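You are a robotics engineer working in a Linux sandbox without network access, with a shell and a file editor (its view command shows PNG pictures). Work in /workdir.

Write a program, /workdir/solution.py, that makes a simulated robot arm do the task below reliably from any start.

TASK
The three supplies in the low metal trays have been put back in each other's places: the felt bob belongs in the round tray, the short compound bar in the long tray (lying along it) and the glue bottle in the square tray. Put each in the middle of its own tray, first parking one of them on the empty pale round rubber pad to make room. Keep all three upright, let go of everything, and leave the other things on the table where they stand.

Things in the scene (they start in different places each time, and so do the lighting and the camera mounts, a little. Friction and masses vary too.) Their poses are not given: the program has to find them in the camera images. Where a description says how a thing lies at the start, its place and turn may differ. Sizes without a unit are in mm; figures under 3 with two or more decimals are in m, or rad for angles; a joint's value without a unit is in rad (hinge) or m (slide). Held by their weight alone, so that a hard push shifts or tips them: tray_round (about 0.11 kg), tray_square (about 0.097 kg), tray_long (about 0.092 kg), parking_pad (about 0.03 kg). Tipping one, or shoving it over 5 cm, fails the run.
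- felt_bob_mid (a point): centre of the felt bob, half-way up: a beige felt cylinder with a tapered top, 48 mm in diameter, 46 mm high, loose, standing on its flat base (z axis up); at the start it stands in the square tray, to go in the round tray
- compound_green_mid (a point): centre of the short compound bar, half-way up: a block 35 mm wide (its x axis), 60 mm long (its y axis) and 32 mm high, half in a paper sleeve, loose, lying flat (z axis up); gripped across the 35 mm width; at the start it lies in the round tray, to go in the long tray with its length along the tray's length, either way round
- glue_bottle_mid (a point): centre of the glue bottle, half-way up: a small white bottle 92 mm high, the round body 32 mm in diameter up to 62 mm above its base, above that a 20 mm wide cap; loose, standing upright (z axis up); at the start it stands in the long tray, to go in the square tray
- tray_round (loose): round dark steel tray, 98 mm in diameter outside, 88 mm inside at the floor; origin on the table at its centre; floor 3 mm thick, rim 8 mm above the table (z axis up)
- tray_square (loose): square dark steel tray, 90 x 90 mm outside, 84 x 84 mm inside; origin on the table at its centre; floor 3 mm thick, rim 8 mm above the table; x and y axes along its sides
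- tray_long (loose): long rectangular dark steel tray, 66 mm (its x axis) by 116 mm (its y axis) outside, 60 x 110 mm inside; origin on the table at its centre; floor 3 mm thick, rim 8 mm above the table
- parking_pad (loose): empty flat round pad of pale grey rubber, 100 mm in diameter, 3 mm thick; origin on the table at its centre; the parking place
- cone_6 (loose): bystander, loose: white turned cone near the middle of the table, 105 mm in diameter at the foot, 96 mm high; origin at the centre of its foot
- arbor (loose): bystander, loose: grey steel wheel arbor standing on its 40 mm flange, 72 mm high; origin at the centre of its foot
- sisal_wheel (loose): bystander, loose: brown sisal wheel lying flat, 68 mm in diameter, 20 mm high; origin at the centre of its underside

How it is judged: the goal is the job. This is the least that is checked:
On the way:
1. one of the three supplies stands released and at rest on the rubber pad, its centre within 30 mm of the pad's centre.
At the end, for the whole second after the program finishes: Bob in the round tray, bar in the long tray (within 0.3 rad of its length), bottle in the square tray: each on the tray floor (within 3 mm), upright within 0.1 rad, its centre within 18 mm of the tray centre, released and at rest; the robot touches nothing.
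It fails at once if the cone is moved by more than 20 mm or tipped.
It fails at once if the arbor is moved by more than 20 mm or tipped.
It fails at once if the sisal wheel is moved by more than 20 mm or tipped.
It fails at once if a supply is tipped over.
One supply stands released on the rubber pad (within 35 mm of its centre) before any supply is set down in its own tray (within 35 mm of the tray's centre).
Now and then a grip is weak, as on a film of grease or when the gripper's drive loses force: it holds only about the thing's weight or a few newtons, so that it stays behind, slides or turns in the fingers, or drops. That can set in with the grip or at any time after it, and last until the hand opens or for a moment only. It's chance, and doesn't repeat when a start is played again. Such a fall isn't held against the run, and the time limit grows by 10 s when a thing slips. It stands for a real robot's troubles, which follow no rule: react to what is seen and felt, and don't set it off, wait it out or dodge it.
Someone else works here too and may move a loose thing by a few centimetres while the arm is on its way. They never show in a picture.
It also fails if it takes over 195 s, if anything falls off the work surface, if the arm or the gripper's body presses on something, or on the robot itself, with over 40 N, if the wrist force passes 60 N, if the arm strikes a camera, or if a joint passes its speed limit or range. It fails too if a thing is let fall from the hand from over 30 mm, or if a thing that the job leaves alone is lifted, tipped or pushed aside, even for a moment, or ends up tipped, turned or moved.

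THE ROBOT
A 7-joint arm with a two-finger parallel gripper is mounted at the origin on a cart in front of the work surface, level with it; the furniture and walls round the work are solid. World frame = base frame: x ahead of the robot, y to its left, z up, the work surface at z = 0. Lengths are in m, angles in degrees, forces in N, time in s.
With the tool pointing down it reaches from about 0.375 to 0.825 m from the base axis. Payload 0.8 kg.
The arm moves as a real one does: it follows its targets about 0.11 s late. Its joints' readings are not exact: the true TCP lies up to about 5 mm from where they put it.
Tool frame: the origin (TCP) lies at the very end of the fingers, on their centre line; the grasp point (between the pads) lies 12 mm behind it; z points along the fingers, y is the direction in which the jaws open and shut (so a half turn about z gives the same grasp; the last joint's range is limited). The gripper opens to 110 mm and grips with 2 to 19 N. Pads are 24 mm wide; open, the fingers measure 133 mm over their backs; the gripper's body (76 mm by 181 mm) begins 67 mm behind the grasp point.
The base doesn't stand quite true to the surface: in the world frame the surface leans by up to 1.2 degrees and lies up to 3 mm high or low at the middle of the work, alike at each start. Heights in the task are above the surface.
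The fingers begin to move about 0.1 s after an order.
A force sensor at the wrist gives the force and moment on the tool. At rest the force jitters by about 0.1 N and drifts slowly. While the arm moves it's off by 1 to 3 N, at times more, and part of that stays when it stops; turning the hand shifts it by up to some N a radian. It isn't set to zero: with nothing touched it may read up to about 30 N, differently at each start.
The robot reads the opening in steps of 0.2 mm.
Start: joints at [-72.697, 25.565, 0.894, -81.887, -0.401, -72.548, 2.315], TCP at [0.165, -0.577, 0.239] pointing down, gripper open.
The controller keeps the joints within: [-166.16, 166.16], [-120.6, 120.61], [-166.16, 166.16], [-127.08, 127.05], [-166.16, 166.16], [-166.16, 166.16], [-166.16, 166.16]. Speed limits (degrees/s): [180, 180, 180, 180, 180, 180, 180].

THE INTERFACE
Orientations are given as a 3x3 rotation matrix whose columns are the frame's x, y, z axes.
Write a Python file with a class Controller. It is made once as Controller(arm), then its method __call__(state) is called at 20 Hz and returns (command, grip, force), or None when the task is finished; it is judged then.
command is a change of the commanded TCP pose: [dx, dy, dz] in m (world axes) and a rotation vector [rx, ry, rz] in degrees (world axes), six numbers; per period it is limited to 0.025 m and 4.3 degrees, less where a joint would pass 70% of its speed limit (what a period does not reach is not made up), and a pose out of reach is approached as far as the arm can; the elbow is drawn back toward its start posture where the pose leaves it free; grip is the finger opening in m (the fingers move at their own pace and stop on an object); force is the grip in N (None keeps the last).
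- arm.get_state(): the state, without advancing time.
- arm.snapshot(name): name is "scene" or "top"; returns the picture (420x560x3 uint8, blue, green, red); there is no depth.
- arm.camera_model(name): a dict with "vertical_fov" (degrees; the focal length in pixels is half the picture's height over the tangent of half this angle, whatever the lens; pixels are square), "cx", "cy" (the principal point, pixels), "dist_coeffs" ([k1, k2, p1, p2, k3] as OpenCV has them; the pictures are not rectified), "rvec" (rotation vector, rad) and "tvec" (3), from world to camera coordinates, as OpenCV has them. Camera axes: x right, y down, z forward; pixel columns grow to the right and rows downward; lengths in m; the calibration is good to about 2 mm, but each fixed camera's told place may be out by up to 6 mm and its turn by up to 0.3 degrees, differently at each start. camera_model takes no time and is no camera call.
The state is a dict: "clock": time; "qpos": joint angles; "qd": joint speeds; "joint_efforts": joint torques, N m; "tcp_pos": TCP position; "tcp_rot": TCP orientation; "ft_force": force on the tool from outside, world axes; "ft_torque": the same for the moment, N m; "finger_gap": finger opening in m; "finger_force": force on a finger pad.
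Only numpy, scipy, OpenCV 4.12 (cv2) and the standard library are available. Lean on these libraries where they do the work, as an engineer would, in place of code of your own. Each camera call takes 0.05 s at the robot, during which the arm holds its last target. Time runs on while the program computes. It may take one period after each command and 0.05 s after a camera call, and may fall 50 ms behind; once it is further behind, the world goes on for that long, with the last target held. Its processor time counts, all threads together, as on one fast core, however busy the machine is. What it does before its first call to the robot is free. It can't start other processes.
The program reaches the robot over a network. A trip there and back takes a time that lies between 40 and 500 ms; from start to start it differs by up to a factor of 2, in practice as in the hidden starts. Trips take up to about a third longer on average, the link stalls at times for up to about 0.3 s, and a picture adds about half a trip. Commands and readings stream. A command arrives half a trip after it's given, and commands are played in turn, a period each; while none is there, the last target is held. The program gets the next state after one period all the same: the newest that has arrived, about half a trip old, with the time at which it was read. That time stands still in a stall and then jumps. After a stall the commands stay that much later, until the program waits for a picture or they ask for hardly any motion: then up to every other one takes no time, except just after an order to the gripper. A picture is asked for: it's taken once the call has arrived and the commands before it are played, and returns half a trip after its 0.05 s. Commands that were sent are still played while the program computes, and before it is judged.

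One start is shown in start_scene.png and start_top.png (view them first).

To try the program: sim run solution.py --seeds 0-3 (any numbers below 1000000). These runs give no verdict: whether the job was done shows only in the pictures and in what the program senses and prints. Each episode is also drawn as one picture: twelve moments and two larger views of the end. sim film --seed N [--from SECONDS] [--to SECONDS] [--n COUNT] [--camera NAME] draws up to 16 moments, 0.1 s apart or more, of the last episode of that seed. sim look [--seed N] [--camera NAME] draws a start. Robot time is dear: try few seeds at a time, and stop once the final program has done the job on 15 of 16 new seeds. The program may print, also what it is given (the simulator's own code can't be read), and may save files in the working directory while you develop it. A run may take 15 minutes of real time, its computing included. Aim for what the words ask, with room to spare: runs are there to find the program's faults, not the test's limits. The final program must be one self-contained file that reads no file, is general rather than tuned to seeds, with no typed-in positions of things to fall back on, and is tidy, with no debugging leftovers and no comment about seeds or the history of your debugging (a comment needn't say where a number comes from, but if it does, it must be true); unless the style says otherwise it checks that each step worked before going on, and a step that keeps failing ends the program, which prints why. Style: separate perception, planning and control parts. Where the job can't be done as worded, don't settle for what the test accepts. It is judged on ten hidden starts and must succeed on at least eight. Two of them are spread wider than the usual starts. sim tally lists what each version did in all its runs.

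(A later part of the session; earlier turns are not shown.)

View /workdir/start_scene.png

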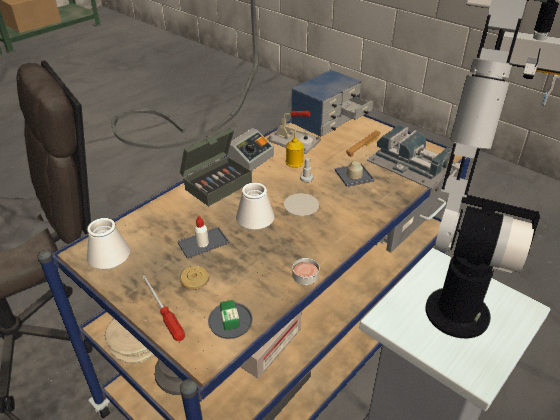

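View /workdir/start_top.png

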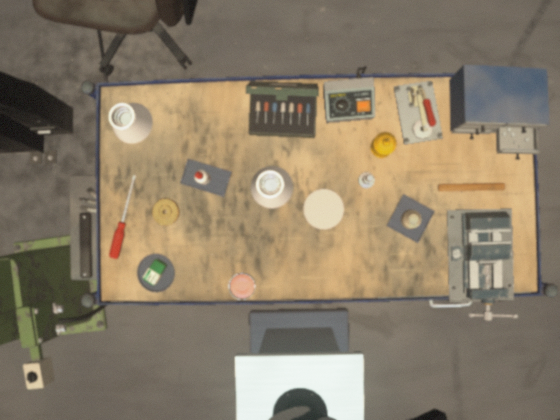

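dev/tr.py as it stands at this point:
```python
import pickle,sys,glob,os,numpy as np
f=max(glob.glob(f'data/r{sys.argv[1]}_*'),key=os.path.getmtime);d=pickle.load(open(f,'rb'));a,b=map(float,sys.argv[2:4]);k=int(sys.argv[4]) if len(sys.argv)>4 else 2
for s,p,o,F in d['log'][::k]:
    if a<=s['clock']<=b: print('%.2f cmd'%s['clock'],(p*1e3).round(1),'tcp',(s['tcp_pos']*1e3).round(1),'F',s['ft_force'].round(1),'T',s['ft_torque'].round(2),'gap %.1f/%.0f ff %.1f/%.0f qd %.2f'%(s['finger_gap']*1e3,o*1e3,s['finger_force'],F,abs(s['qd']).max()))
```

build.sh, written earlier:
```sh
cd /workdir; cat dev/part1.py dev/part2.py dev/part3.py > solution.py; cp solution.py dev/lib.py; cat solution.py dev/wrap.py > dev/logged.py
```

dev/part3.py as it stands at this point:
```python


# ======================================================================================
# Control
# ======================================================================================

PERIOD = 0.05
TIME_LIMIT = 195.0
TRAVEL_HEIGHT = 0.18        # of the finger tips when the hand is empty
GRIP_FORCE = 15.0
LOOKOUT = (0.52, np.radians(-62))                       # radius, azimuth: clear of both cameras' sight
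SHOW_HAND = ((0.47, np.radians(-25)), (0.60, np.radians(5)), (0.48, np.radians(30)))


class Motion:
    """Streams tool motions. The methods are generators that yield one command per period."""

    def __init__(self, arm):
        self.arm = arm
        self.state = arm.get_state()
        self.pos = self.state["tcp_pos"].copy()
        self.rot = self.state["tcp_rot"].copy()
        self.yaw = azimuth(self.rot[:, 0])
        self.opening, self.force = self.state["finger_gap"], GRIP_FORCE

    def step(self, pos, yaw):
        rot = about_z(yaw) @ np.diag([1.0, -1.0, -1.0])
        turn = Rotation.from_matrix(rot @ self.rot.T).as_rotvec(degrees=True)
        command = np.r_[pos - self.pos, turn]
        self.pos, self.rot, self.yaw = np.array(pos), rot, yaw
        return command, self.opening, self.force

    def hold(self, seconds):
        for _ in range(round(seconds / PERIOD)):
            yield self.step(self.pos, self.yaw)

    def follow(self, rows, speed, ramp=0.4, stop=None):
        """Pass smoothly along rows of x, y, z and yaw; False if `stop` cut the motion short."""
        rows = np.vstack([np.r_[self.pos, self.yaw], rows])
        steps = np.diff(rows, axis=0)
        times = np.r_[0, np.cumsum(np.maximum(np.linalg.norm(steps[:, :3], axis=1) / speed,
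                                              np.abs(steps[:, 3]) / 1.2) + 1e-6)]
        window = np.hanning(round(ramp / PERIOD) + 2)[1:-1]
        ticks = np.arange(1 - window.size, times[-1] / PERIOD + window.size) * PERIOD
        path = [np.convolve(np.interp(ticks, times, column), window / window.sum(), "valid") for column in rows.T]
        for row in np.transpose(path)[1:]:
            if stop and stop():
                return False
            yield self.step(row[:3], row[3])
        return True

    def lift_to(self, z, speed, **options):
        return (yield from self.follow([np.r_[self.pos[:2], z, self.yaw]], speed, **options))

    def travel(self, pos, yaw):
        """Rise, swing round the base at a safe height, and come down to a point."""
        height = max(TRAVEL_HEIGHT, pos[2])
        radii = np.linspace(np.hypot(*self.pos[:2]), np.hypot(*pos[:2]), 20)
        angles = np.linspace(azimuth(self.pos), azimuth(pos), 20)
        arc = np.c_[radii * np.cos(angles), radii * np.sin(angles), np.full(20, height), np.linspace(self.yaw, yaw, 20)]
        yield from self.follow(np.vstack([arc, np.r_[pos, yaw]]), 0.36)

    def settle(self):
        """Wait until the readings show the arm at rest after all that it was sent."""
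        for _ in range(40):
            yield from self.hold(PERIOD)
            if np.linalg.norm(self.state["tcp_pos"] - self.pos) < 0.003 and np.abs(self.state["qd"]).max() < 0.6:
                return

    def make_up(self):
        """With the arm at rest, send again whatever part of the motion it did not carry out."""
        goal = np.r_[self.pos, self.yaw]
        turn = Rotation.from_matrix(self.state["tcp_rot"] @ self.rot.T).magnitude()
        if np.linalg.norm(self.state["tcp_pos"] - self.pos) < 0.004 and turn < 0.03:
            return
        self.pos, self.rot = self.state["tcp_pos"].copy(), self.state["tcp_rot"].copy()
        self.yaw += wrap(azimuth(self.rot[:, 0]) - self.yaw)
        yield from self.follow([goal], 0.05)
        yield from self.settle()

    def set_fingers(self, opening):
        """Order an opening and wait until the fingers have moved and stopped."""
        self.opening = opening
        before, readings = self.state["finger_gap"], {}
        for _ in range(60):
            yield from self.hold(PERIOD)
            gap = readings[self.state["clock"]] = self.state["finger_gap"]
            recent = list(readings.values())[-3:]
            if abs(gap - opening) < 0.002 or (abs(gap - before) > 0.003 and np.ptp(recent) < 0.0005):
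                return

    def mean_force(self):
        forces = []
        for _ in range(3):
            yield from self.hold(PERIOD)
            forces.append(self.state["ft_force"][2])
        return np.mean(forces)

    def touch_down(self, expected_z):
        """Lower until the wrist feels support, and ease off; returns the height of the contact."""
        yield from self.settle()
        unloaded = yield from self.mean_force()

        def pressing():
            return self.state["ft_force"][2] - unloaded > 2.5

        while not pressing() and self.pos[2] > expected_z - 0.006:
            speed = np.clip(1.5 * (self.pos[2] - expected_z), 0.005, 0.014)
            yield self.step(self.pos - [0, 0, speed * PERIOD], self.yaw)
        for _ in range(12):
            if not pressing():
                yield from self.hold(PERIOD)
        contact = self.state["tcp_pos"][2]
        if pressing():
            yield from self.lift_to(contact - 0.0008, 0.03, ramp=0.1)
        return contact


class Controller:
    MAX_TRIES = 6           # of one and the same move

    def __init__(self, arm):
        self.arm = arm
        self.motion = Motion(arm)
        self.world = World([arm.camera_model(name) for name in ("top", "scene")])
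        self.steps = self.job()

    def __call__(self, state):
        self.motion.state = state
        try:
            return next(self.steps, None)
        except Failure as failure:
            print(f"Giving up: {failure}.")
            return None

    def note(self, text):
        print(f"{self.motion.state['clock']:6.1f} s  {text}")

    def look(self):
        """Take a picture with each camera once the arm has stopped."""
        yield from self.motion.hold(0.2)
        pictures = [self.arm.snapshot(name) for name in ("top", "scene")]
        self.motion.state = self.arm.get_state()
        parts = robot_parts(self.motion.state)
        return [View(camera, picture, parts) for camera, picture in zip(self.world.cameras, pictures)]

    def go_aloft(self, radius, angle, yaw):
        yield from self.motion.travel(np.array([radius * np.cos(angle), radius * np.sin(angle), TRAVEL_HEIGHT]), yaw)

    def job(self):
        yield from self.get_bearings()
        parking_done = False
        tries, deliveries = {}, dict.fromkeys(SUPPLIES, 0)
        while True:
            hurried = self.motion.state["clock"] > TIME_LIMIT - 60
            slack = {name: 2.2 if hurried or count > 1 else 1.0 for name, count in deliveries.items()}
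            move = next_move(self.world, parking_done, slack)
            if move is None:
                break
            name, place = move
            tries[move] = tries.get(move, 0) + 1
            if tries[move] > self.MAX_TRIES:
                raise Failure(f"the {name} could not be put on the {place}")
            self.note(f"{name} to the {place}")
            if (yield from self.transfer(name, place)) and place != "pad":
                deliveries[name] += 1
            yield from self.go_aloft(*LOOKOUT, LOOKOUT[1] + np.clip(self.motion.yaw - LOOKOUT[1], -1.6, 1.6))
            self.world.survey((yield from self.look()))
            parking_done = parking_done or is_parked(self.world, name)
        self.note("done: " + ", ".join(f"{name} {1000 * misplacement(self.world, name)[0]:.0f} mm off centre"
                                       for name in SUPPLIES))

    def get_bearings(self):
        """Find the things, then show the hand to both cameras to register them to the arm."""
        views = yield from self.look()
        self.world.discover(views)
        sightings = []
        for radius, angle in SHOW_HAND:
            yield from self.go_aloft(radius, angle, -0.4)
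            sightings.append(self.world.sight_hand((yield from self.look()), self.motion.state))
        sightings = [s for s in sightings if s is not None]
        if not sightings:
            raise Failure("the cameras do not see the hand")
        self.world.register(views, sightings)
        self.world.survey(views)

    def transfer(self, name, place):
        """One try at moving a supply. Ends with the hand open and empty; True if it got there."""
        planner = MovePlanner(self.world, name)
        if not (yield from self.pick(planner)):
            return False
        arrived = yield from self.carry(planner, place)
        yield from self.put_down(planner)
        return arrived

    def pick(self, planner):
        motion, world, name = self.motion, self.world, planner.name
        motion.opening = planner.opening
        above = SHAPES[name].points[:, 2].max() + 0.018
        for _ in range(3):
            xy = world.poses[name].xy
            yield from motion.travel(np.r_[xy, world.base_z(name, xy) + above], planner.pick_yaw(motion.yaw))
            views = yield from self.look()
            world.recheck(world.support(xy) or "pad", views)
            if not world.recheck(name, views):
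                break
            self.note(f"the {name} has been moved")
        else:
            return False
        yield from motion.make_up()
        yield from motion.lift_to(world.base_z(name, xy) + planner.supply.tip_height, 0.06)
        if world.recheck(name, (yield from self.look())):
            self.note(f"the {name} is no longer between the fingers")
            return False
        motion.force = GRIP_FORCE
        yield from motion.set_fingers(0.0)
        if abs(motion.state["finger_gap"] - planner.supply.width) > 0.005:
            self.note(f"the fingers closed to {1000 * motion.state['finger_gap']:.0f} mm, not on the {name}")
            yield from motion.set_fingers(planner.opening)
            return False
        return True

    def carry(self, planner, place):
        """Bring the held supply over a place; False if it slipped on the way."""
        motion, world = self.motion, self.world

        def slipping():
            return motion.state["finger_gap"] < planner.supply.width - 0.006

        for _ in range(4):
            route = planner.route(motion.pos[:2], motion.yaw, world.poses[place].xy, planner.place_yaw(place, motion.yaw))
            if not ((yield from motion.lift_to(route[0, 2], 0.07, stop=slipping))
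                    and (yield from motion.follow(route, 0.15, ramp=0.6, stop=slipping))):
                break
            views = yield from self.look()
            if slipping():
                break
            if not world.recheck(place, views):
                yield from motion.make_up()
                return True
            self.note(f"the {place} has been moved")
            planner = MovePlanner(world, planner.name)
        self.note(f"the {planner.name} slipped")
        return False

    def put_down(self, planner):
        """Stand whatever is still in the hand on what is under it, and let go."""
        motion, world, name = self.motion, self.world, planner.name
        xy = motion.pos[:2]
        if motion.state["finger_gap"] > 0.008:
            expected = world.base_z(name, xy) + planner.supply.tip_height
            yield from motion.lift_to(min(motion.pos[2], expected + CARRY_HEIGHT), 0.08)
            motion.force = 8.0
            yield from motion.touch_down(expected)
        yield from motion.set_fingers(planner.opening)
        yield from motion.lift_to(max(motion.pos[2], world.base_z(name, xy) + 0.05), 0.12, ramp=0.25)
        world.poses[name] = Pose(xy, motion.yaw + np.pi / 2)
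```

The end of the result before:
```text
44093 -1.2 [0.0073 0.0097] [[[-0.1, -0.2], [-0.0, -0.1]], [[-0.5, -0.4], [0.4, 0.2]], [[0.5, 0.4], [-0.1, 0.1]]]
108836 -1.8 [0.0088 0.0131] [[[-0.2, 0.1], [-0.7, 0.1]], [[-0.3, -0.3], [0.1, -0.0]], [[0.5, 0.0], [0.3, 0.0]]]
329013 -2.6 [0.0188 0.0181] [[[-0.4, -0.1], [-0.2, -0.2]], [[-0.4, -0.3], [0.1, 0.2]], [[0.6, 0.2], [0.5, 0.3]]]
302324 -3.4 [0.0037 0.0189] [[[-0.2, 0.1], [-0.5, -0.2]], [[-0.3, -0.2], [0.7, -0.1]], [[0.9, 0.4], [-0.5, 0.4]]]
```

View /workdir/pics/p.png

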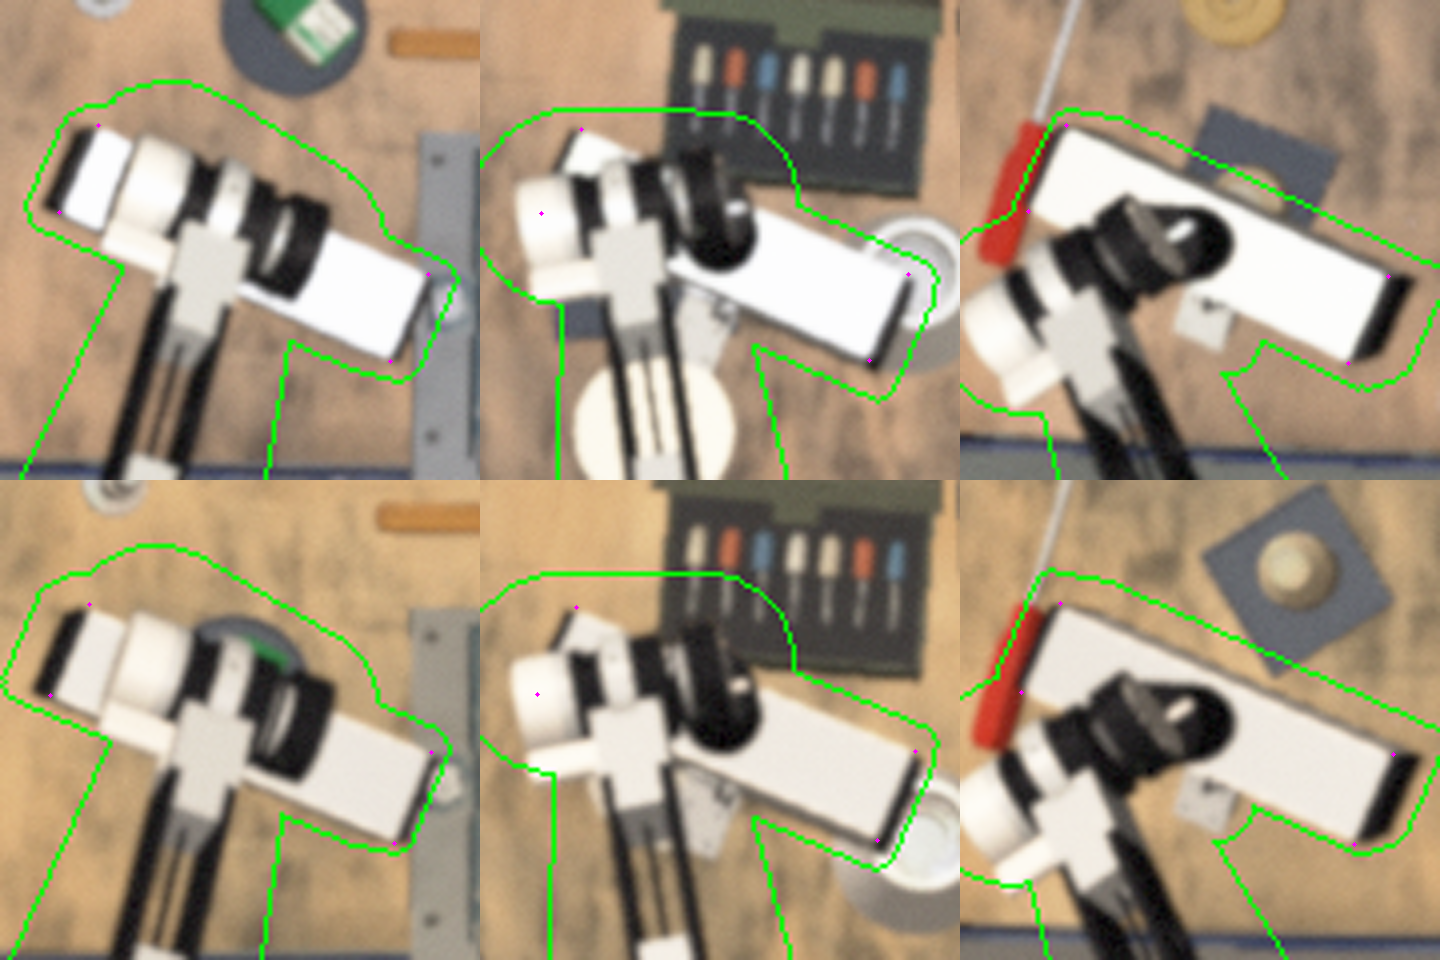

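```bash
cd /workdir; python3 - <<'E'
s=open('dev/part3.py').read()
a=s.index("        for _ in range(40):\n            yield from self.hold(PERIOD)\n            if np.linalg");b=s.index("    def make_up")
s=s[:a]+'''        for _ in range(30):
            before = self.state
            yield from self.hold(PERIOD)
            moved = np.linalg.norm(self.state["tcp_pos"] - before["tcp_pos"])
            if (moved < 0.004 * (self.state["clock"] - before["clock"])
                    and np.linalg.norm(self.state["tcp_pos"] - self.pos) < 0.004):
                return

'''+s[b:]
s=s.replace("            motion.force = 8.0\n","").replace("        motion.force = GRIP_FORCE\n","")
s=s.replace("0.005, 0.014)","0.005, 0.012)")
s=s.replace('''        def slipping():
            return motion.state["finger_gap"] < planner.supply.width - 0.006
''','''        held_gap = motion.state["finger_gap"]

        def slipping():
            return motion.state["finger_gap"] < held_gap - 0.004
''')
open('dev/part3.py','w').write(s)
E
sh dev/build.sh; sim run dev/logged.py --seeds 3-10 | grep -v -e survey -e drawn -e ' to the '
```

```text
seed 3: ran (133.18 s, 9.74 s of it while the program computed)
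  peaks (forces smoothed over 0.04 s; joint_speed as a share of its limit): {'wrist_N': 15.24, 'joint_speed': 0.58}; upsets: ['parking_pad was moved 25 mm at 7.1 s']
  printed:
    key 202871
       8.7 s  plane -2.7 [0.0065 0.0164]
      19.7 s  the pad has been moved
      25.6 s  touch 0.0
      44.6 s  touch 0.8
      65.7 s  touch -0.2
      79.2 s  the bar slipped
      85.3 s  touch -5.6
     106.7 s  touch 0.8
     125.9 s  touch 0.6
     130.8 s  done: bar 1 mm off centre, bob 1 mm off centre, bottle 3 mm off centre
seed 4: ran (105.64 s, 7.02 s of it while the program computed)
  peaks (forces smoothed over 0.04 s; joint_speed as a share of its limit): {'wrist_N': 15.69, 'joint_speed': 0.31}
  printed:
    key 250836
      10.2 s  plane -2.9 [-0.0013  0.0113]
      25.4 s  touch 0.1
      49.4 s  touch 2.6
      76.6 s  touch -2.5
      97.1 s  touch 2.9
     103.1 s  done: bar 2 mm off centre, bob 3 mm off centre, bottle 3 mm off centre
seed 5: ran (108.89 s, 6.64 s of it while the program computed)
  peaks (forces smoothed over 0.04 s; joint_speed as a share of its limit): {'wrist_N': 14.56, 'joint_speed': 0.5}
  printed:
    key 223958
      10.1 s  plane -2.6 [0.0034 0.011 ]
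      29.8 s  touch -3.7
      51.6 s  touch 2.3
      77.3 s  touch -1.6
     100.1 s  touch 4.5
     106.4 s  done: bar 2 mm off centre, bob 3 mm off centre, bottle 3 mm off centre
seed 6: ran (100.44 s, 6.63 s of it while the program computed)
  peaks (forces smoothed over 0.04 s; joint_speed as a share of its limit): {'wrist_N': 20.3, 'joint_speed': 0.51}
  printed:
    key 76507
       9.5 s  plane -3.7 [0.0018 0.0171]
      28.9 s  touch -1.3
      49.7 s  touch 0.6
      71.4 s  touch -0.1
      92.5 s  touch 2.4
      98.0 s  done: bar 2 mm off centre, bob 4 mm off centre, bottle 2 mm off centre
seed 7: ran (116.87 s, 8.17 s of it while the program computed)
  peaks (forces smoothed over 0.04 s; joint_speed as a share of its limit): {'wrist_N': 17.92, 'joint_speed': 0.39}
  printed:
    key 37464
       9.5 s  plane -3.7 [0.014  0.0171]
      27.3 s  touch -0.1
      48.6 s  touch 0.3
      70.5 s  touch 0.4
      84.8 s  the bar slipped
      86.7 s  touch 18.2
     108.5 s  touch 1.0
     114.4 s  done: bar 3 mm off centre, bob 3 mm off centre, bottle 2 mm off centre
seed 8: ran (121.62 s, 8.07 s of it while the program computed)
  peaks (forces smoothed over 0.04 s; joint_speed as a share of its limit): {'wrist_N': 40.52, 'joint_speed': 0.42}; upsets: ['parking_pad was moved 16 mm at 9.2 s']
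  printed:
    key 162004
      10.2 s  plane -2.8 [-0.0032  0.0202]
      24.7 s  the pad has been moved
      31.5 s  touch -2.3
      53.3 s  touch 0.8
      74.0 s  touch 0.9
      88.8 s  the bar slipped
      90.9 s  touch 14.5
     113.5 s  touch 2.7
     119.1 s  done: bar 1 mm off centre, bob 4 mm off centre, bottle 2 mm off centre
seed 9: ran (104.51 s, 6.58 s of it while the program computed)
  peaks (forces smoothed over 0.04 s; joint_speed as a share of its limit): {'wrist_N': 16.35, 'joint_speed': 0.6}; upsets: ['parking_pad was moved 22 mm at 3.6 s']
  printed:
    key 243753
       9.8 s  plane -2.4 [0.0113 0.0108]
      23.4 s  the pad has been moved
      29.9 s  touch -1.7
      49.8 s  touch 1.0
      72.8 s  touch 0.3
      96.2 s  touch 2.9
     102.1 s  done: bar 2 mm off centre, bob 1 mm off centre, bottle 1 mm off centre
seed 10: ran (124.97 s, 8.06 s of it while the program computed)
  peaks (forces smoothed over 0.04 s; joint_speed as a share of its limit): {'wrist_N': 16.73, 'joint_speed': 0.53}
  printed:
    key 88422
      10.4 s  plane -1.8 [0.0168 0.0165]
      28.4 s  touch -0.5
      43.8 s  the bob slipped
      48.9 s  touch -5.5
      69.9 s  touch 1.5
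      94.5 s  touch -0.2
     116.7 s  touch 2.2
     122.5 s  done: bar 4 mm off centre, bob 3 mm off centre, bottle 3 mm off centre
8 run
```

```bash
cd /workdir; python3 dev/tr.py 202871 77.6 81 2; echo; python3 dev/tr.py 37464 83.2 88 2; echo;  python3 dev/tr.py 162004 87 92 2; echo; python3 dev/tr.py 88422 42 45 2
```

```text
77.67 cmd [432.8 283.3  17.2] tcp [432.8 282.9  17.8] F [ 2.7 -0.   0.4] T [-0.01 -0.04  0.02] gap 43.2/0 ff 0.0/15 qd 2.15
77.78 cmd [432.8 283.3  17.2] tcp [432.8 282.8  17.8] F [2.8 0.  0.1] T [-0.   -0.02  0.01] gap 34.1/0 ff 14.9/15 qd 2.06
77.87 cmd [432.8 283.3  17.3] tcp [432.8 282.8  17.8] F [ 2.7 -0.2  0.2] T [-0.01 -0.03 -0.01] gap 34.1/0 ff 14.9/15 qd 2.09
77.97 cmd [432.8 283.3  18.7] tcp [432.8 282.8  17.8] F [ 2.6 -0.4  0.5] T [-0.03 -0.01  0.  ] gap 34.1/0 ff 14.9/15 qd 1.97
78.07 cmd [432.8 283.3  22.9] tcp [432.8 282.8  17.8] F [ 2.9 -0.1 -0.1] T [-0.02 -0.07  0.01] gap 34.1/0 ff 14.9/15 qd 1.93
78.16 cmd [432.8 283.3  29.3] tcp [432.8 282.8  17.8] F [ 2.8 -0.2 -0.3] T [-0.03 -0.05  0.01] gap 34.1/0 ff 14.9/15 qd 1.82
78.28 cmd [432.8 283.3  34.9] tcp [432.5 282.8  17.9] F [ 2.8 -0.  -1.7] T [-0.   -0.04 -0.  ] gap 34.1/0 ff 14.9/15 qd 1.56
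78.37 cmd [432.8 283.3  37.7] tcp [431.7 282.5  18.1] F [ 2.5  0.2 -1.8] T [ 0.02 -0.04 -0.  ] gap 34.1/0 ff 14.9/15 qd 3.80
78.47 cmd [432.8 283.3  38.2] tcp [431.1 282.1  21. ] F [ 1.2  0.  -3.3] T [ 0.01 -0.03  0.01] gap 34.1/0 ff 14.9/15 qd 6.62
78.58 cmd [432.8 283.2  38.2] tcp [431.8 282.4  27.9] F [ 2.4  0.8 -2.6] T [ 0.01 -0.04  0.  ] gap 34.1/0 ff 14.9/15 qd 7.13
78.66 cmd [433.3 282.3  38.2] tcp [432.6 282.8  33.6] F [ 2.5 -0.6 -1.1] T [ 0.01 -0.04 -0.01] gap 34.1/0 ff 14.9/15 qd 5.46
78.78 cmd [435.1 278.9  38.1] tcp [433.  283.1  38. ] F [ 2.9  0.2 -1. ] T [ 0.02 -0.04 -0.  ] gap 34.1/0 ff 14.9/15 qd 1.94
78.88 cmd [438.8 271.9  38. ] tcp [432.8 283.   38.7] F [ 2.7  0.  -2.4] T [ 0.01 -0.02  0.01] gap 34.1/0 ff 14.9/15 qd 1.46
78.97 cmd [443.8 261.5  37.9] tcp [432.8 282.8  38.8] F [ 2.9  0.2 -2.1] T [ 0.03 -0.03  0.01] gap 34.1/0 ff 14.9/15 qd 4.20
79.08 cmd [449.2 249.4  37.7] tcp [432.9 282.4  38.9] F [ 2.3  0.8 -1.6] T [ 0.09  0.01 -0.01] gap 34.0/0 ff 15.0/15 qd 15.12
79.16 cmd [454.5 236.8  37.6] tcp [435.1 279.4  39.2] F [ 1.9  0.3 -3.2] T [ 0.04 -0.   -0.  ] gap 33.4/0 ff 14.8/15 qd 29.97
79.28 cmd [454.5 236.8  37.6] tcp [442.6 271.7  41.1] F [2.5 0.3 0. ] T [ 0.03 -0.03 -0.01] gap 4.4/0 ff 0.0/15 qd 55.31
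79.38 cmd [454.5 236.8  37.6] tcp [449.  262.2  41.8] F [ 2.4 -0.1  0.4] T [ 0.02 -0.03 -0.  ] gap 0.5/0 ff 0.0/15 qd 68.93
79.47 cmd [454.5 236.8  37.6] tcp [453.9 251.   41.6] F [ 2.3 -1.9  1. ] T [ 0.01 -0.02 -0.  ] gap 0.5/0 ff 0.0/15 qd 74.19
79.58 cmd [454.5 236.8  37.6] tcp [458.3 240.1  41.4] F [ 3.2 -0.7  1. ] T [-0.05 -0.05 -0.01] gap 0.5/0 ff 0.0/15 qd 30.45
79.67 cmd [454.5 236.8  37.6] tcp [459.2 237.6  41.3] F [ 2.5 -0.5  0.1] T [ 0.01 -0.05 -0.  ] gap 0.5/0 ff 0.0/15 qd 8.63
79.78 cmd [454.5 236.8  37.6] tcp [458.  237.4  40.6] F [ 3.3 -0.1  0.2] T [-0.01 -0.04  0.  ] gap 0.5/0 ff 0.0/15 qd 2.76
79.87 cmd [454.5 236.8  37.6] tcp [456.4 238.2  40.1] F [ 2.9 -0.2  0.7] T [ 0.02 -0.03 -0.01] gap 0.5/0 ff 0.0/15 qd 2.25
79.97 cmd [454.5 236.8  37.6] tcp [455.7 238.   40. ] F [ 2.4 -0.3  0.4] T [ 0.   -0.05 -0.  ] gap 0.5/0 ff 0.0/15 qd 3.24
80.08 cmd [454.5 236.8  37.6] tcp [455.4 237.3  40. ] F [ 2.3 -0.1  0.3] T [-0.01 -0.03 -0.01] gap 0.5/0 ff 0.0/15 qd 3.13
80.17 cmd [454.5 236.8  37.6] tcp [455.1 236.9  40. ] F [ 2.6 -0.2  0.5] T [ 0.01 -0.02 -0.01] gap 0.5/0 ff 0.0/15 qd 2.87
80.26 cmd [454.5 236.8  37.6] tcp [454.6 236.6  39.5] F [ 2.3 -0.   0.3] T [ 0.   -0.04 -0.01] gap 0.5/0 ff 0.0/15 qd 2.67
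80.38 cmd [454.5 236.8  37.6] tcp [453.9 236.2  38.5] F [ 2.2 -0.1  0.3] T [ 0.   -0.04 -0.  ] gap 0.5/0 ff 0.0/15 qd 2.49
80.47 cmd [454.5 236.8  37.6] tcp [453.4 235.9  38. ] F [ 2.3 -0.3  0.3] T [ 0.01 -0.04 -0.01] gap 0.5/0 ff 0.0/15 qd 2.36
80.58 cmd [454.5 236.8  37.6] tcp [452.9 235.6  37.5] F [ 2.5 -0.1  0.5] T [ 0.01 -0.04  0.01] gap 0.5/0 ff 0.0/15 qd 2.25
80.67 cmd [454.5 236.8  37.6] tcp [452.5 235.4  37.3] F [ 2.2 -0.   0.5] T [-0.01 -0.03 -0.01] gap 0.5/0 ff 0.0/15 qd 2.20
80.78 cmd [454.5 236.8  37.6] tcp [452.4 235.4  37.2] F [ 2.1 -0.2 -0.1] T [ 0.01 -0.01 -0.02] gap 0.5/0 ff 0.0/15 qd 2.12
80.88 cmd [454.5 236.8  37.6] tcp [453.3 235.8  37.6] F [ 2.1  0.2 -0.1] T [ 0.02 -0.02  0.01] gap 0.5/0 ff 0.0/15 qd 2.00
80.97 cmd [454.5 236.8  36.4] tcp [453.9 236.2  37.9] F [ 2.2 -0.1  0.6] T [ 0.02 -0.03 -0.  ] gap 0.5/0 ff 0.0/15 qd 1.95

83.27 cmd [629.6 185.2  16.5] tcp [629.3 184.7  16.9] F [ 0.9 -8.1  1. ] T [-0.18 -0.04 -0.11] gap 75.1/0 ff 0.0/15 qd 0.05
83.37 cmd [629.6 185.2  16.5] tcp [629.3 184.7  16.9] F [ 0.9 -7.9  1.1] T [-0.18 -0.02 -0.11] gap 75.1/0 ff 0.0/15 qd 0.05
83.47 cmd [629.6 185.2  16.5] tcp [629.3 184.7  16.9] F [ 0.9 -8.   1. ] T [-0.18 -0.03 -0.11] gap 75.1/0 ff 0.0/15 qd 0.06
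83.54 cmd [629.6 185.2  16.5] tcp [629.2 184.7  16.9] F [ 0.8 -8.   1. ] T [-0.17 -0.04 -0.11] gap 70.2/0 ff 0.0/15 qd 0.60
83.66 cmd [629.6 185.2  16.5] tcp [629.2 184.6  16.9] F [ 1.  -8.2  1. ] T [-0.17 -0.03 -0.11] gap 54.9/0 ff 0.0/15 qd 0.53
83.75 cmd [629.6 185.2  16.5] tcp [629.1 184.6  17. ] F [ 1.1 -8.   1.1] T [-0.18 -0.04 -0.09] gap 42.2/0 ff 0.0/15 qd 0.44
83.87 cmd [629.6 185.2  16.5] tcp [629.1 184.7  17. ] F [ 1.3 -8.   1. ] T [-0.13 -0.12 -0.1 ] gap 34.3/0 ff 14.8/15 qd 0.94
83.97 cmd [629.6 185.2  17. ] tcp [629.1 184.6  17. ] F [ 1.4 -8.   2.2] T [-0.1  -0.18 -0.1 ] gap 34.3/0 ff 14.8/15 qd 0.45
84.07 cmd [629.6 185.2  19.8] tcp [628.9 184.6  16.9] F [ 0.9 -8.   2.2] T [-0.11 -0.09 -0.1 ] gap 34.0/0 ff 10.9/15 qd 0.43
84.17 cmd [629.6 185.2  25.4] tcp [628.9 184.7  16.8] F [ 1.3 -7.9  2.1] T [-0.09 -0.13 -0.1 ] gap 34.0/0 ff 10.6/15 qd 0.41
84.25 cmd [629.6 185.2  31.8] tcp [628.8 184.7  16.8] F [ 1.2 -7.8  2. ] T [-0.06 -0.15 -0.1 ] gap 34.0/0 ff 10.6/15 qd 0.39
84.36 cmd [629.6 185.2  36. ] tcp [628.8 184.7  16.7] F [ 0.7 -8.   1.2] T [-0.11 -0.05 -0.1 ] gap 34.0/0 ff 10.6/15 qd 0.45
84.47 cmd [629.6 185.2  37.4] tcp [628.5 184.6  16.9] F [ 1.6 -7.9  0.4] T [-0.1  -0.1  -0.11] gap 34.0/0 ff 10.6/15 qd 2.62
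84.56 cmd [629.6 185.2  37.5] tcp [627.8 184.4  17.9] F [ 1.  -7.6 -0.8] T [-0.1  -0.08 -0.11] gap 34.0/0 ff 10.6/15 qd 4.89
84.67 cmd [629.5 185.5  37.5] tcp [627.8 184.3  24. ] F [ 0.7 -8.2  0.8] T [-0.2  -0.   -0.11] gap 34.0/0 ff 10.6/15 qd 6.33
84.77 cmd [628.8 187.4  37.6] tcp [628.9 184.1  31.6] F [ 0.4 -7.6 -0.4] T [-0.22  0.   -0.11] gap 33.6/0 ff 10.6/15 qd 4.94
84.87 cmd [628.8 187.4  37.6] tcp [630.5 185.   37.3] F [ 1.7 -8.3  0.8] T [-0.17 -0.05 -0.11] gap 11.9/0 ff 0.0/15 qd 2.40
84.97 cmd [628.8 187.4  37.6] tcp [630.1 185.1  38.4] F [ 0.8 -8.1  0.7] T [-0.17 -0.03 -0.11] gap 1.4/0 ff 0.0/15 qd 0.45
85.06 cmd [628.8 187.4  37.6] tcp [629.9 185.   38.4] F [ 0.8 -8.2  0.5] T [-0.19 -0.02 -0.1 ] gap 0.5/0 ff 0.0/15 qd 0.80
85.17 cmd [628.8 187.4  37.6] tcp [629.5 185.4  38.4] F [ 0.6 -8.3  0.3] T [-0.18 -0.03 -0.11] gap 0.5/0 ff 0.0/15 qd 9.22
85.27 cmd [628.8 187.4  37.6] tcp [628.9 186.7  38.5] F [ 1.1 -7.6  0.9] T [-0.16 -0.03 -0.11] gap 0.5/0 ff 0.0/15 qd 2.96
85.37 cmd [628.8 187.4  37.6] tcp [628.7 187.2  38.5] F [ 1.  -8.1  1.3] T [-0.16 -0.04 -0.11] gap 0.5/0 ff 0.0/15 qd 0.65
85.47 cmd [628.8 187.4  37.6] tcp [628.7 187.1  38.5] F [ 0.8 -8.   1.3] T [-0.18 -0.04 -0.1 ] gap 0.5/0 ff 0.0/15 qd 0.14
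85.57 cmd [628.8 187.4  36.4] tcp [628.7 187.   38.5] F [ 1.  -7.8  1.2] T [-0.17 -0.05 -0.11] gap 0.5/0 ff 0.0/15 qd 0.14
85.65 cmd [628.8 187.4  35.2] tcp [628.8 186.9  38.5] F [ 1.1 -7.9  1.6] T [-0.18 -0.04 -0.11] gap 0.5/0 ff 0.0/15 qd 0.14
85.74 cmd [628.8 187.4  34. ] tcp [628.8 186.8  38.5] F [ 0.8 -8.   1.1] T [-0.18 -0.04 -0.1 ] gap 0.5/0 ff 0.0/15 qd 0.09
85.87 cmd [628.8 187.4  32.8] tcp [628.7 186.8  38.6] F [ 1.1 -8.   1.1] T [-0.17 -0.05 -0.11] gap 0.5/0 ff 0.0/15 qd 0.26
85.94 cmd [628.8 187.4  31.6] tcp [628.7 187.   38.6] F [ 0.9 -7.7  1. ] T [-0.16 -0.05 -0.1 ] gap 0.5/0 ff 0.0/15 qd 0.22
86.07 cmd [628.8 187.4  30.4] tcp [629.1 187.2  38.6] F [ 0.9 -7.8  0.9] T [-0.16 -0.03 -0.11] gap 0.5/0 ff 0.0/15 qd 1.44
86.16 cmd [628.8 187.4  29.2] tcp [629.5 187.3  38.1] F [ 0.7 -8.2  0.7] T [-0.18 -0.03 -0.11] gap 0.5/0 ff 0.0/15 qd 1.43
86.27 cmd [628.8 187.4  28. ] tcp [629.7 187.3  36.3] F [ 1.  -7.6  0.4] T [-0.17 -0.02 -0.11] gap 0.5/0 ff 0.0/15 qd 1.57
86.37 cmd [628.8 187.4  28.1] tcp [629.9 187.4  34.8] F [-0.5 -8.2  6.2] T [-0.13  0.26 -0.1 ] gap 0.5/0 ff 2.7/15 qd 0.45
86.47 cmd [628.8 187.4  31.1] tcp [630.  187.4  34.7] F [-1.8 -8.4  9. ] T [-0.21  0.47 -0.09] gap 0.5/0 ff 3.9/15 qd 1.04
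86.56 cmd [628.8 187.4  33.7] tcp [630.4 187.4  34.7] F [-2.9 -8.6 12.7] T [-0.16  0.63 -0.1 ] gap 0.5/0 ff 6.0/15 qd 0.88
86.67 cmd [628.8 187.4  34. ] tcp [630.8 187.5  34.6] F [-3.6 -8.3 16.6] T [-0.14  0.79 -0.1 ] gap 0.5/75 ff 8.0/15 qd 0.80
86.77 cmd [628.8 187.4  34. ] tcp [631.3 187.5  34.6] F [-3.5 -8.8 17.5] T [-0.18  0.82 -0.12] gap 0.5/75 ff 8.4/15 qd 0.79
86.87 cmd [628.8 187.4  34. ] tcp [631.4 187.5  34.7] F [-3.2 -8.7 15.5] T [-0.19  0.73 -0.11] gap 0.5/75 ff 7.4/15 qd 0.51
86.95 cmd [628.8 187.4  34. ] tcp [631.4 187.5  34.7] F [ 0.2 -8.3  9.6] T [-0.12  0.1  -0.13] gap 0.5/75 ff 4.3/15 qd 0.71
87.06 cmd [628.8 187.4  34. ] tcp [631.1 187.4  34.8] F [ 2.1 -7.9  5.2] T [-0.09 -0.28 -0.13] gap 0.5/75 ff 2.2/15 qd 1.22
87.16 cmd [628.8 187.4  34. ] tcp [630.2 186.5  34.8] F [ -0.  -10.3   7.1] T [-0.52  0.1  -0.08] gap 4.4/75 ff 3.3/15 qd 2.32
87.17 cmd [628.8 187.4  34. ] tcp [630.1 186.3  34.8] F [ -0.2 -10.4   6.9] T [-0.59  0.19 -0.09] gap 5.2/75 ff 3.1/15 qd 1.53
87.36 cmd [628.8 187.4  34. ] tcp [630.2 185.3  35.5] F [-2.7 -9.8 15. ] T [-0.28  0.5  -0.06] gap 31.0/75 ff 6.8/15 qd 0.77
87.47 cmd [628.8 187.4  34. ] tcp [630.2 185.9  35.6] F [ 0.4 -7.9  7.8] T [ 0.07  0.05 -0.08] gap 46.4/75 ff 3.3/15 qd 0.91
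87.57 cmd [628.8 187.4  34. ] tcp [630.2 185.9  35.4] F [ 1.1 -8.   0.8] T [-0.17 -0.05 -0.12] gap 60.5/75 ff 0.0/15 qd 0.35
87.65 cmd [628.8 187.4  34. ] tcp [630.2 185.9  35.3] F [ 0.8 -7.7  0.6] T [-0.17 -0.02 -0.1 ] gap 71.4/75 ff 0.0/15 qd 0.29
87.76 cmd [628.8 187.4  36.5] tcp [630.3 185.9  35.4] F [ 0.8 -7.9  0.8] T [-0.18 -0.02 -0.12] gap 74.6/75 ff 0.0/15 qd 0.20
87.86 cmd [628.8 187.4  45.6] tcp [630.3 186.   35.4] F [ 0.9 -8.1  0.6] T [-0.17 -0.02 -0.11] gap 74.9/75 ff 0.0/15 qd 0.15
87.97 cmd [628.8 187.4  52.5] tcp [630.2 185.9  35.2] F [ 1.1 -8.1  0.7] T [-0.18 -0.03 -0.11] gap 75.1/75 ff 0.0/15 qd 0.68

87.06 cmd [378.9 279.   19.4] tcp [378.7 278.5  20.1] F [ 5.  -0.5  8.2] T [ 0.11  0.09 -0.07] gap 75.1/0 ff 0.0/15 qd 0.21
87.17 cmd [378.9 279.   19.4] tcp [378.8 278.6  20.1] F [ 5.1 -0.3  8.1] T [ 0.11  0.09 -0.06] gap 75.1/0 ff 0.0/15 qd 0.11
87.28 cmd [378.9 279.   19.4] tcp [378.8 278.6  20.1] F [ 5.  -0.2  8.1] T [ 0.11  0.08 -0.06] gap 75.1/0 ff 0.0/15 qd 0.04
87.36 cmd [378.9 279.   19.4] tcp [378.9 278.7  20.1] F [ 5.1 -0.2  7.9] T [ 0.12  0.07 -0.07] gap 75.1/0 ff 0.0/15 qd 0.06
87.44 cmd [378.9 279.   19.4] tcp [378.9 278.7  20.2] F [ 4.8 -0.   8.1] T [ 0.12  0.08 -0.08] gap 75.1/0 ff 0.0/15 qd 1.04
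87.56 cmd [378.9 279.   19.4] tcp [379.  278.6  20.2] F [ 5.1 -0.3  7.8] T [ 0.11  0.08 -0.07] gap 67.2/0 ff 0.0/15 qd 2.25
87.67 cmd [378.9 279.   19.4] tcp [379.  278.6  20.1] F [ 5.2 -0.3  8.1] T [ 0.12  0.08 -0.07] gap 51.5/0 ff 0.0/15 qd 2.30
87.74 cmd [378.9 279.   19.4] tcp [379.  278.6  20.1] F [ 5.3 -0.1  8. ] T [ 0.11  0.08 -0.07] gap 42.2/0 ff 0.0/15 qd 2.05
87.87 cmd [378.9 279.   19.4] tcp [379.  278.6  20.1] F [ 5.  -0.4  8.1] T [ 0.1   0.09 -0.05] gap 34.5/0 ff 14.6/15 qd 2.16
87.97 cmd [378.9 279.   19.9] tcp [379.  278.6  20.1] F [ 5.2 -0.3  7.7] T [ 0.12  0.05 -0.07] gap 34.5/0 ff 14.6/15 qd 2.08
88.08 cmd [378.9 279.   22.7] tcp [379.  278.6  20.1] F [ 5.3 -0.4  7.7] T [ 0.12  0.05 -0.05] gap 34.0/0 ff 7.3/15 qd 1.95
88.17 cmd [378.9 279.   28.3] tcp [379.  278.6  20.2] F [ 5.3 -0.3  7.6] T [ 0.12  0.03 -0.08] gap 34.0/0 ff 7.2/15 qd 1.87
88.27 cmd [378.9 279.   34.7] tcp [378.9 278.6  20.2] F [ 5.3 -0.1  7.4] T [ 0.12  0.03 -0.07] gap 34.0/0 ff 7.2/15 qd 1.81
88.37 cmd [378.9 279.   38.9] tcp [378.9 278.7  20.2] F [ 5.3 -0.2  7.5] T [ 0.15  0.03 -0.07] gap 34.0/0 ff 7.2/15 qd 1.75
88.47 cmd [378.9 279.   40.4] tcp [378.7 278.6  20.3] F [5.3 0.  7.1] T [ 0.16  0.04 -0.06] gap 34.0/0 ff 7.2/15 qd 1.62
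88.58 cmd [378.9 279.   40.4] tcp [378.  278.1  21. ] F [ 5.8 -0.1  6.9] T [ 0.15  0.06 -0.07] gap 34.0/0 ff 7.2/15 qd 5.15
88.67 cmd [379.1 278.8  40.4] tcp [377.7 277.8  25.2] F [ 5.5 -0.4  6.5] T [ 0.11  0.08 -0.09] gap 34.0/0 ff 7.2/15 qd 8.21
88.78 cmd [380.4 277.2  40.4] tcp [378.3 278.   32.3] F [ 5.6 -0.3  7. ] T [ 0.2   0.07 -0.07] gap 33.1/0 ff 7.2/15 qd 8.14
88.88 cmd [380.4 277.2  40.4] tcp [379.1 278.8  38.3] F [ 4.9 -0.3  7.3] T [ 0.12  0.08 -0.07] gap 7.7/0 ff 0.0/15 qd 4.56
88.95 cmd [380.4 277.2  40.4] tcp [379.2 278.9  40.5] F [ 4.8 -0.5  7.9] T [ 0.12  0.08 -0.08] gap 1.6/0 ff 0.0/15 qd 2.14
89.08 cmd [380.4 277.2  40.4] tcp [378.9 278.7  41.2] F [ 5.4 -0.3  8.1] T [ 0.09  0.07 -0.07] gap 0.5/0 ff 0.0/15 qd 1.37
89.14 cmd [380.4 277.2  40.4] tcp [379.  278.5  41.2] F [ 5.4 -0.   7.9] T [ 0.13  0.08 -0.07] gap 0.5/0 ff 0.0/15 qd 3.68
89.28 cmd [380.4 277.2  40.4] tcp [379.3 278.3  41.3] F [ 5.4 -0.2  8. ] T [ 0.09  0.08 -0.07] gap 0.5/0 ff 0.0/15 qd 6.91
89.31 cmd [380.4 277.2  40.4] tcp [379.3 278.2  41.3] F [ 5.2 -0.4  8.2] T [ 0.1   0.07 -0.07] gap 0.5/0 ff 0.0/15 qd 4.68
89.47 cmd [380.4 277.2  39.2] tcp [380.  277.7  41.6] F [ 5.1 -0.   8. ] T [ 0.12  0.08 -0.06] gap 0.5/0 ff 0.0/15 qd 1.54
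89.58 cmd [380.4 277.2  38. ] tcp [380.7 276.9  41.8] F [ 5.3 -0.5  8.2] T [ 0.11  0.09 -0.06] gap 0.5/0 ff 0.0/15 qd 1.37
89.67 cmd [380.4 277.2  36.8] tcp [381.1 276.5  41.9] F [ 5.2 -0.3  7.9] T [ 0.1   0.06 -0.07] gap 0.5/0 ff 0.0/15 qd 0.52
89.75 cmd [380.4 277.2  35.6] tcp [381.2 276.3  42. ] F [ 5.1 -0.3  7.9] T [ 0.1   0.08 -0.07] gap 0.5/0 ff 0.0/15 qd 0.99
89.88 cmd [380.4 277.2  34.4] tcp [381.2 276.4  42.2] F [ 5.3 -0.4  8. ] T [ 0.11  0.09 -0.08] gap 0.5/0 ff 0.0/15 qd 1.30
89.97 cmd [380.4 277.2  33.2] tcp [381.  276.6  42. ] F [5.2 0.1 7.8] T [ 0.11  0.07 -0.06] gap 0.5/0 ff 0.0/15 qd 1.30
90.07 cmd [380.4 277.2  32. ] tcp [380.6 276.7  40.8] F [4.6 0.2 8.1] T [ 0.13  0.08 -0.07] gap 0.5/0 ff 0.0/15 qd 1.90
90.15 cmd [380.4 277.2  30.8] tcp [380.6 276.9  39.5] F [ 5.  -0.3  8.1] T [ 0.12  0.09 -0.06] gap 0.5/0 ff 0.0/15 qd 1.83
90.28 cmd [380.4 277.2  29.6] tcp [380.7 277.1  37.8] F [ 4.8 -0.3  8.4] T [ 0.11  0.08 -0.05] gap 0.5/0 ff 0.0/15 qd 1.65
90.38 cmd [380.4 277.2  28.4] tcp [380.9 277.3  36.6] F [ 5.1 -0.2  8.1] T [ 0.11  0.09 -0.07] gap 0.5/0 ff 0.0/15 qd 1.61
90.47 cmd [380.4 277.2  27.2] tcp [381.  277.4  35.6] F [5.1 0.2 8.1] T [ 0.12  0.09 -0.08] gap 0.5/0 ff 0.0/15 qd 1.75
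90.57 cmd [380.4 277.2  26.1] tcp [381.2 277.5  34.4] F [ 5.3 -0.6  8.3] T [ 0.12  0.08 -0.08] gap 0.5/0 ff 0.0/15 qd 1.57
90.67 cmd [380.4 277.2  28.3] tcp [381.3 277.6  33.8] F [ 3.1 -0.9 18.4] T [ 0.06  0.45 -0.06] gap 0.5/0 ff 5.2/15 qd 1.04
90.78 cmd [380.4 277.2  31.3] tcp [381.3 277.6  33.8] F [ 0.3 -2.  26.4] T [-0.11  0.95 -0.06] gap 0.5/0 ff 9.2/15 qd 1.00
90.87 cmd [380.4 277.2  33.1] tcp [381.5 277.7  33.7] F [-1.1 -2.6 33.9] T [-0.22  1.25 -0.05] gap 0.5/0 ff 12.9/15 qd 1.06
90.97 cmd [380.4 277.2  33.1] tcp [381.6 277.8  33.7] F [-3.1 -4.  41.5] T [-0.39  1.6  -0.05] gap 0.5/75 ff 16.9/15 qd 1.74
91.08 cmd [380.4 277.2  33.1] tcp [382.5 278.2  33.6] F [-3.5 -4.2 46.9] T [-0.5   1.83 -0.04] gap 0.5/75 ff 19.5/15 qd 1.01
91.17 cmd [380.4 277.2  33.1] tcp [383.  278.4  33.7] F [-3.3 -4.1 44.5] T [-0.5   1.71 -0.04] gap 0.5/75 ff 18.3/15 qd 0.82
91.27 cmd [380.4 277.2  33.1] tcp [383.  278.3  33.7] F [-0.9 -3.  36.7] T [-0.29  1.25 -0.04] gap 0.5/75 ff 14.5/15 qd 0.69
91.37 cmd [380.4 277.2  33.1] tcp [383.  278.3  33.8] F [ 4.6 -0.5 21.1] T [ 0.16  0.18 -0.07] gap 0.5/75 ff 6.5/15 qd 0.68
91.47 cmd [380.4 277.2  33.1] tcp [382.7 278.2  33.8] F [ 6.4  0.5 13.8] T [ 0.3  -0.17 -0.06] gap 0.5/75 ff 3.1/15 qd 1.17
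91.58 cmd [380.4 277.2  33.1] tcp [382.2 276.5  33.9] F [ 4.5 -2.1 16. ] T [-0.2   0.21 -0.06] gap 9.3/75 ff 3.9/15 qd 1.03
91.67 cmd [380.4 277.2  33.1] tcp [382.3 276.3  34. ] F [ 4.1 -2.7 18. ] T [-0.18  0.22 -0.06] gap 22.8/75 ff 4.9/15 qd 0.79
91.77 cmd [380.4 277.2  33.1] tcp [382.3 276.   34.1] F [ 4.1 -3.2 20.1] T [-0.15  0.23 -0.06] gap 35.7/75 ff 6.0/15 qd 0.85
91.88 cmd [380.4 277.2  33.1] tcp [382.5 275.7  34.2] F [ 3.8 -3.8 22.5] T [-0.1   0.22 -0.05] gap 51.1/75 ff 7.1/15 qd 0.75
91.95 cmd [380.4 277.2  33.1] tcp [382.6 275.5  34.2] F [ 3.5 -3.8 24. ] T [-0.03  0.22 -0.04] gap 61.8/75 ff 7.9/15 qd 0.77

42.02 cmd [551.5 -95.7  10.7] tcp [550.6 -95.9  11. ] F [ 2.9 15.9  9.9] T [-0.24  0.4  -0.59] gap 85.9/0 ff 0.0/15 qd 0.03
42.13 cmd [551.5 -95.7  10.7] tcp [550.6 -95.9  11. ] F [ 2.9 15.9  9.9] T [-0.25  0.4  -0.59] gap 85.9/0 ff 0.0/15 qd 0.03
42.23 cmd [551.5 -95.7  10.7] tcp [550.9 -96.   11.1] F [ 3.  16.   9.5] T [-0.24  0.4  -0.58] gap 85.9/0 ff 0.0/15 qd 0.61
42.30 cmd [551.5 -95.7  10.7] tcp [551.3 -96.   11.3] F [ 3.1 15.8  9.6] T [-0.25  0.41 -0.59] gap 85.9/0 ff 0.0/15 qd 0.97
42.40 cmd [551.5 -95.7  10.7] tcp [551.5 -96.2  11.5] F [ 2.8 15.8  9.9] T [-0.24  0.42 -0.6 ] gap 78.2/0 ff 0.0/15 qd 1.11
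42.51 cmd [551.5 -95.7  10.7] tcp [551.5 -96.2  11.4] F [ 3.  15.8  9.8] T [-0.24  0.41 -0.58] gap 63.7/0 ff 0.0/15 qd 1.36
42.62 cmd [551.5 -95.7  10.7] tcp [551.5 -96.1  11.3] F [ 3.1 15.9  9.8] T [-0.24  0.42 -0.59] gap 47.2/0 ff 0.0/15 qd 1.40
42.73 cmd [551.5 -95.7  10.7] tcp [551.5 -96.1  11.3] F [ 3.  15.9  9.8] T [-0.25  0.42 -0.57] gap 44.1/0 ff 14.9/15 qd 1.38
42.82 cmd [551.5 -95.7  11.2] tcp [551.6 -96.1  11.4] F [ 3.1 16.  11.9] T [-0.19  0.41 -0.57] gap 44.1/0 ff 11.3/15 qd 1.25
42.93 cmd [551.5 -95.7  13.9] tcp [551.8 -96.2  11.6] F [ 3.  16.  10.2] T [-0.25  0.4  -0.58] gap 45.0/0 ff 2.1/15 qd 1.23
43.00 cmd [551.5 -95.7  19.5] tcp [551.8 -96.2  11.6] F [ 2.9 15.8 10.4] T [-0.25  0.4  -0.58] gap 45.0/0 ff 2.1/15 qd 1.22
43.12 cmd [551.5 -95.7  25.9] tcp [551.7 -96.1  11.5] F [ 3.  15.8 10.4] T [-0.25  0.38 -0.6 ] gap 45.0/0 ff 2.1/15 qd 1.13
43.23 cmd [551.5 -95.7  30.2] tcp [551.7 -96.1  11.5] F [ 3.3 15.9 10.5] T [-0.25  0.38 -0.58] gap 45.2/0 ff 2.1/15 qd 1.13
43.31 cmd [551.5 -95.7  31.6] tcp [551.6 -96.1  11.5] F [ 3.3 16.  10. ] T [-0.25  0.39 -0.57] gap 45.2/0 ff 2.1/15 qd 1.06
43.43 cmd [551.5 -95.7  31.7] tcp [550.9 -95.9  11.8] F [ 3.2 15.9 10. ] T [-0.25  0.38 -0.58] gap 45.0/0 ff 2.1/15 qd 3.26
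43.52 cmd [551.2 -95.5  31.7] tcp [550.  -95.8  13.3] F [ 3.3 16.1  9.2] T [-0.24  0.39 -0.57] gap 44.8/0 ff 2.1/15 qd 5.67
43.62 cmd [549.3 -94.   31.7] tcp [550.2 -95.9  20. ] F [ 2.  16.3 10.3] T [-0.26  0.41 -0.6 ] gap 43.9/0 ff 2.1/15 qd 6.99
43.73 cmd [544.2 -90.2  31.6] tcp [551.2 -96.2  27.5] F [ 3.4 15.7 10.1] T [-0.28  0.43 -0.59] gap 42.2/0 ff 2.2/15 qd 4.89
43.83 cmd [544.2 -90.2  31.6] tcp [551.9 -96.6  31.6] F [ 2.  15.2 12.6] T [-0.3   0.51 -0.59] gap 36.0/0 ff 2.1/15 qd 2.31
43.93 cmd [544.2 -90.2  31.6] tcp [551.9 -96.6  32.8] F [ 2.7 15.4 12.1] T [-0.33  0.48 -0.59] gap 34.3/0 ff 2.1/15 qd 0.78
44.02 cmd [544.2 -90.2  31.6] tcp [551.8 -96.4  32.8] F [ 2.4 15.7 12. ] T [-0.33  0.5  -0.59] gap 34.3/0 ff 2.1/15 qd 1.20
44.12 cmd [544.2 -90.2  31.6] tcp [552.  -95.9  33.2] F [ 2.6 15.4 11.5] T [-0.32  0.53 -0.59] gap 33.8/0 ff 2.1/15 qd 3.82
44.22 cmd [544.2 -90.2  31.6] tcp [551.8 -94.5  34.4] F [ 3.9 15.1 12.9] T [-0.27  0.33 -0.59] gap 31.8/0 ff 2.1/15 qd 7.80
44.33 cmd [544.2 -90.2  31.6] tcp [547.3 -91.8  34.3] F [ 2.9 15.3 12.4] T [-0.22  0.29 -0.59] gap 32.0/0 ff 2.1/15 qd 3.39
44.43 cmd [544.2 -90.2  31.6] tcp [546.  -90.8  33.7] F [ 3.5 15.4 12.6] T [-0.22  0.28 -0.57] gap 32.9/0 ff 2.1/15 qd 0.90
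44.52 cmd [544.2 -90.2  31.6] tcp [545.6 -90.1  33.4] F [ 3.5 15.8 11.8] T [-0.25  0.32 -0.57] gap 33.2/0 ff 2.1/15 qd 0.73
44.62 cmd [544.2 -90.2  31.6] tcp [545.2 -89.6  33.2] F [ 4.  16.3 12.6] T [-0.22  0.29 -0.58] gap 33.6/0 ff 2.0/15 qd 0.93
44.73 cmd [544.2 -90.2  31.6] tcp [545.  -89.7  33.3] F [ 3.6 16.1 12.3] T [-0.19  0.31 -0.58] gap 33.4/0 ff 2.1/15 qd 1.12
44.83 cmd [544.2 -90.2  30.4] tcp [544.9 -90.   33.3] F [ 4.  16.2 12.4] T [-0.18  0.31 -0.56] gap 33.4/0 ff 2.1/15 qd 1.10
44.91 cmd [544.2 -90.2  29.2] tcp [544.7 -90.2  33.4] F [ 3.8 16.2 12.1] T [-0.19  0.31 -0.6 ] gap 33.2/0 ff 2.1/15 qd 1.03
```

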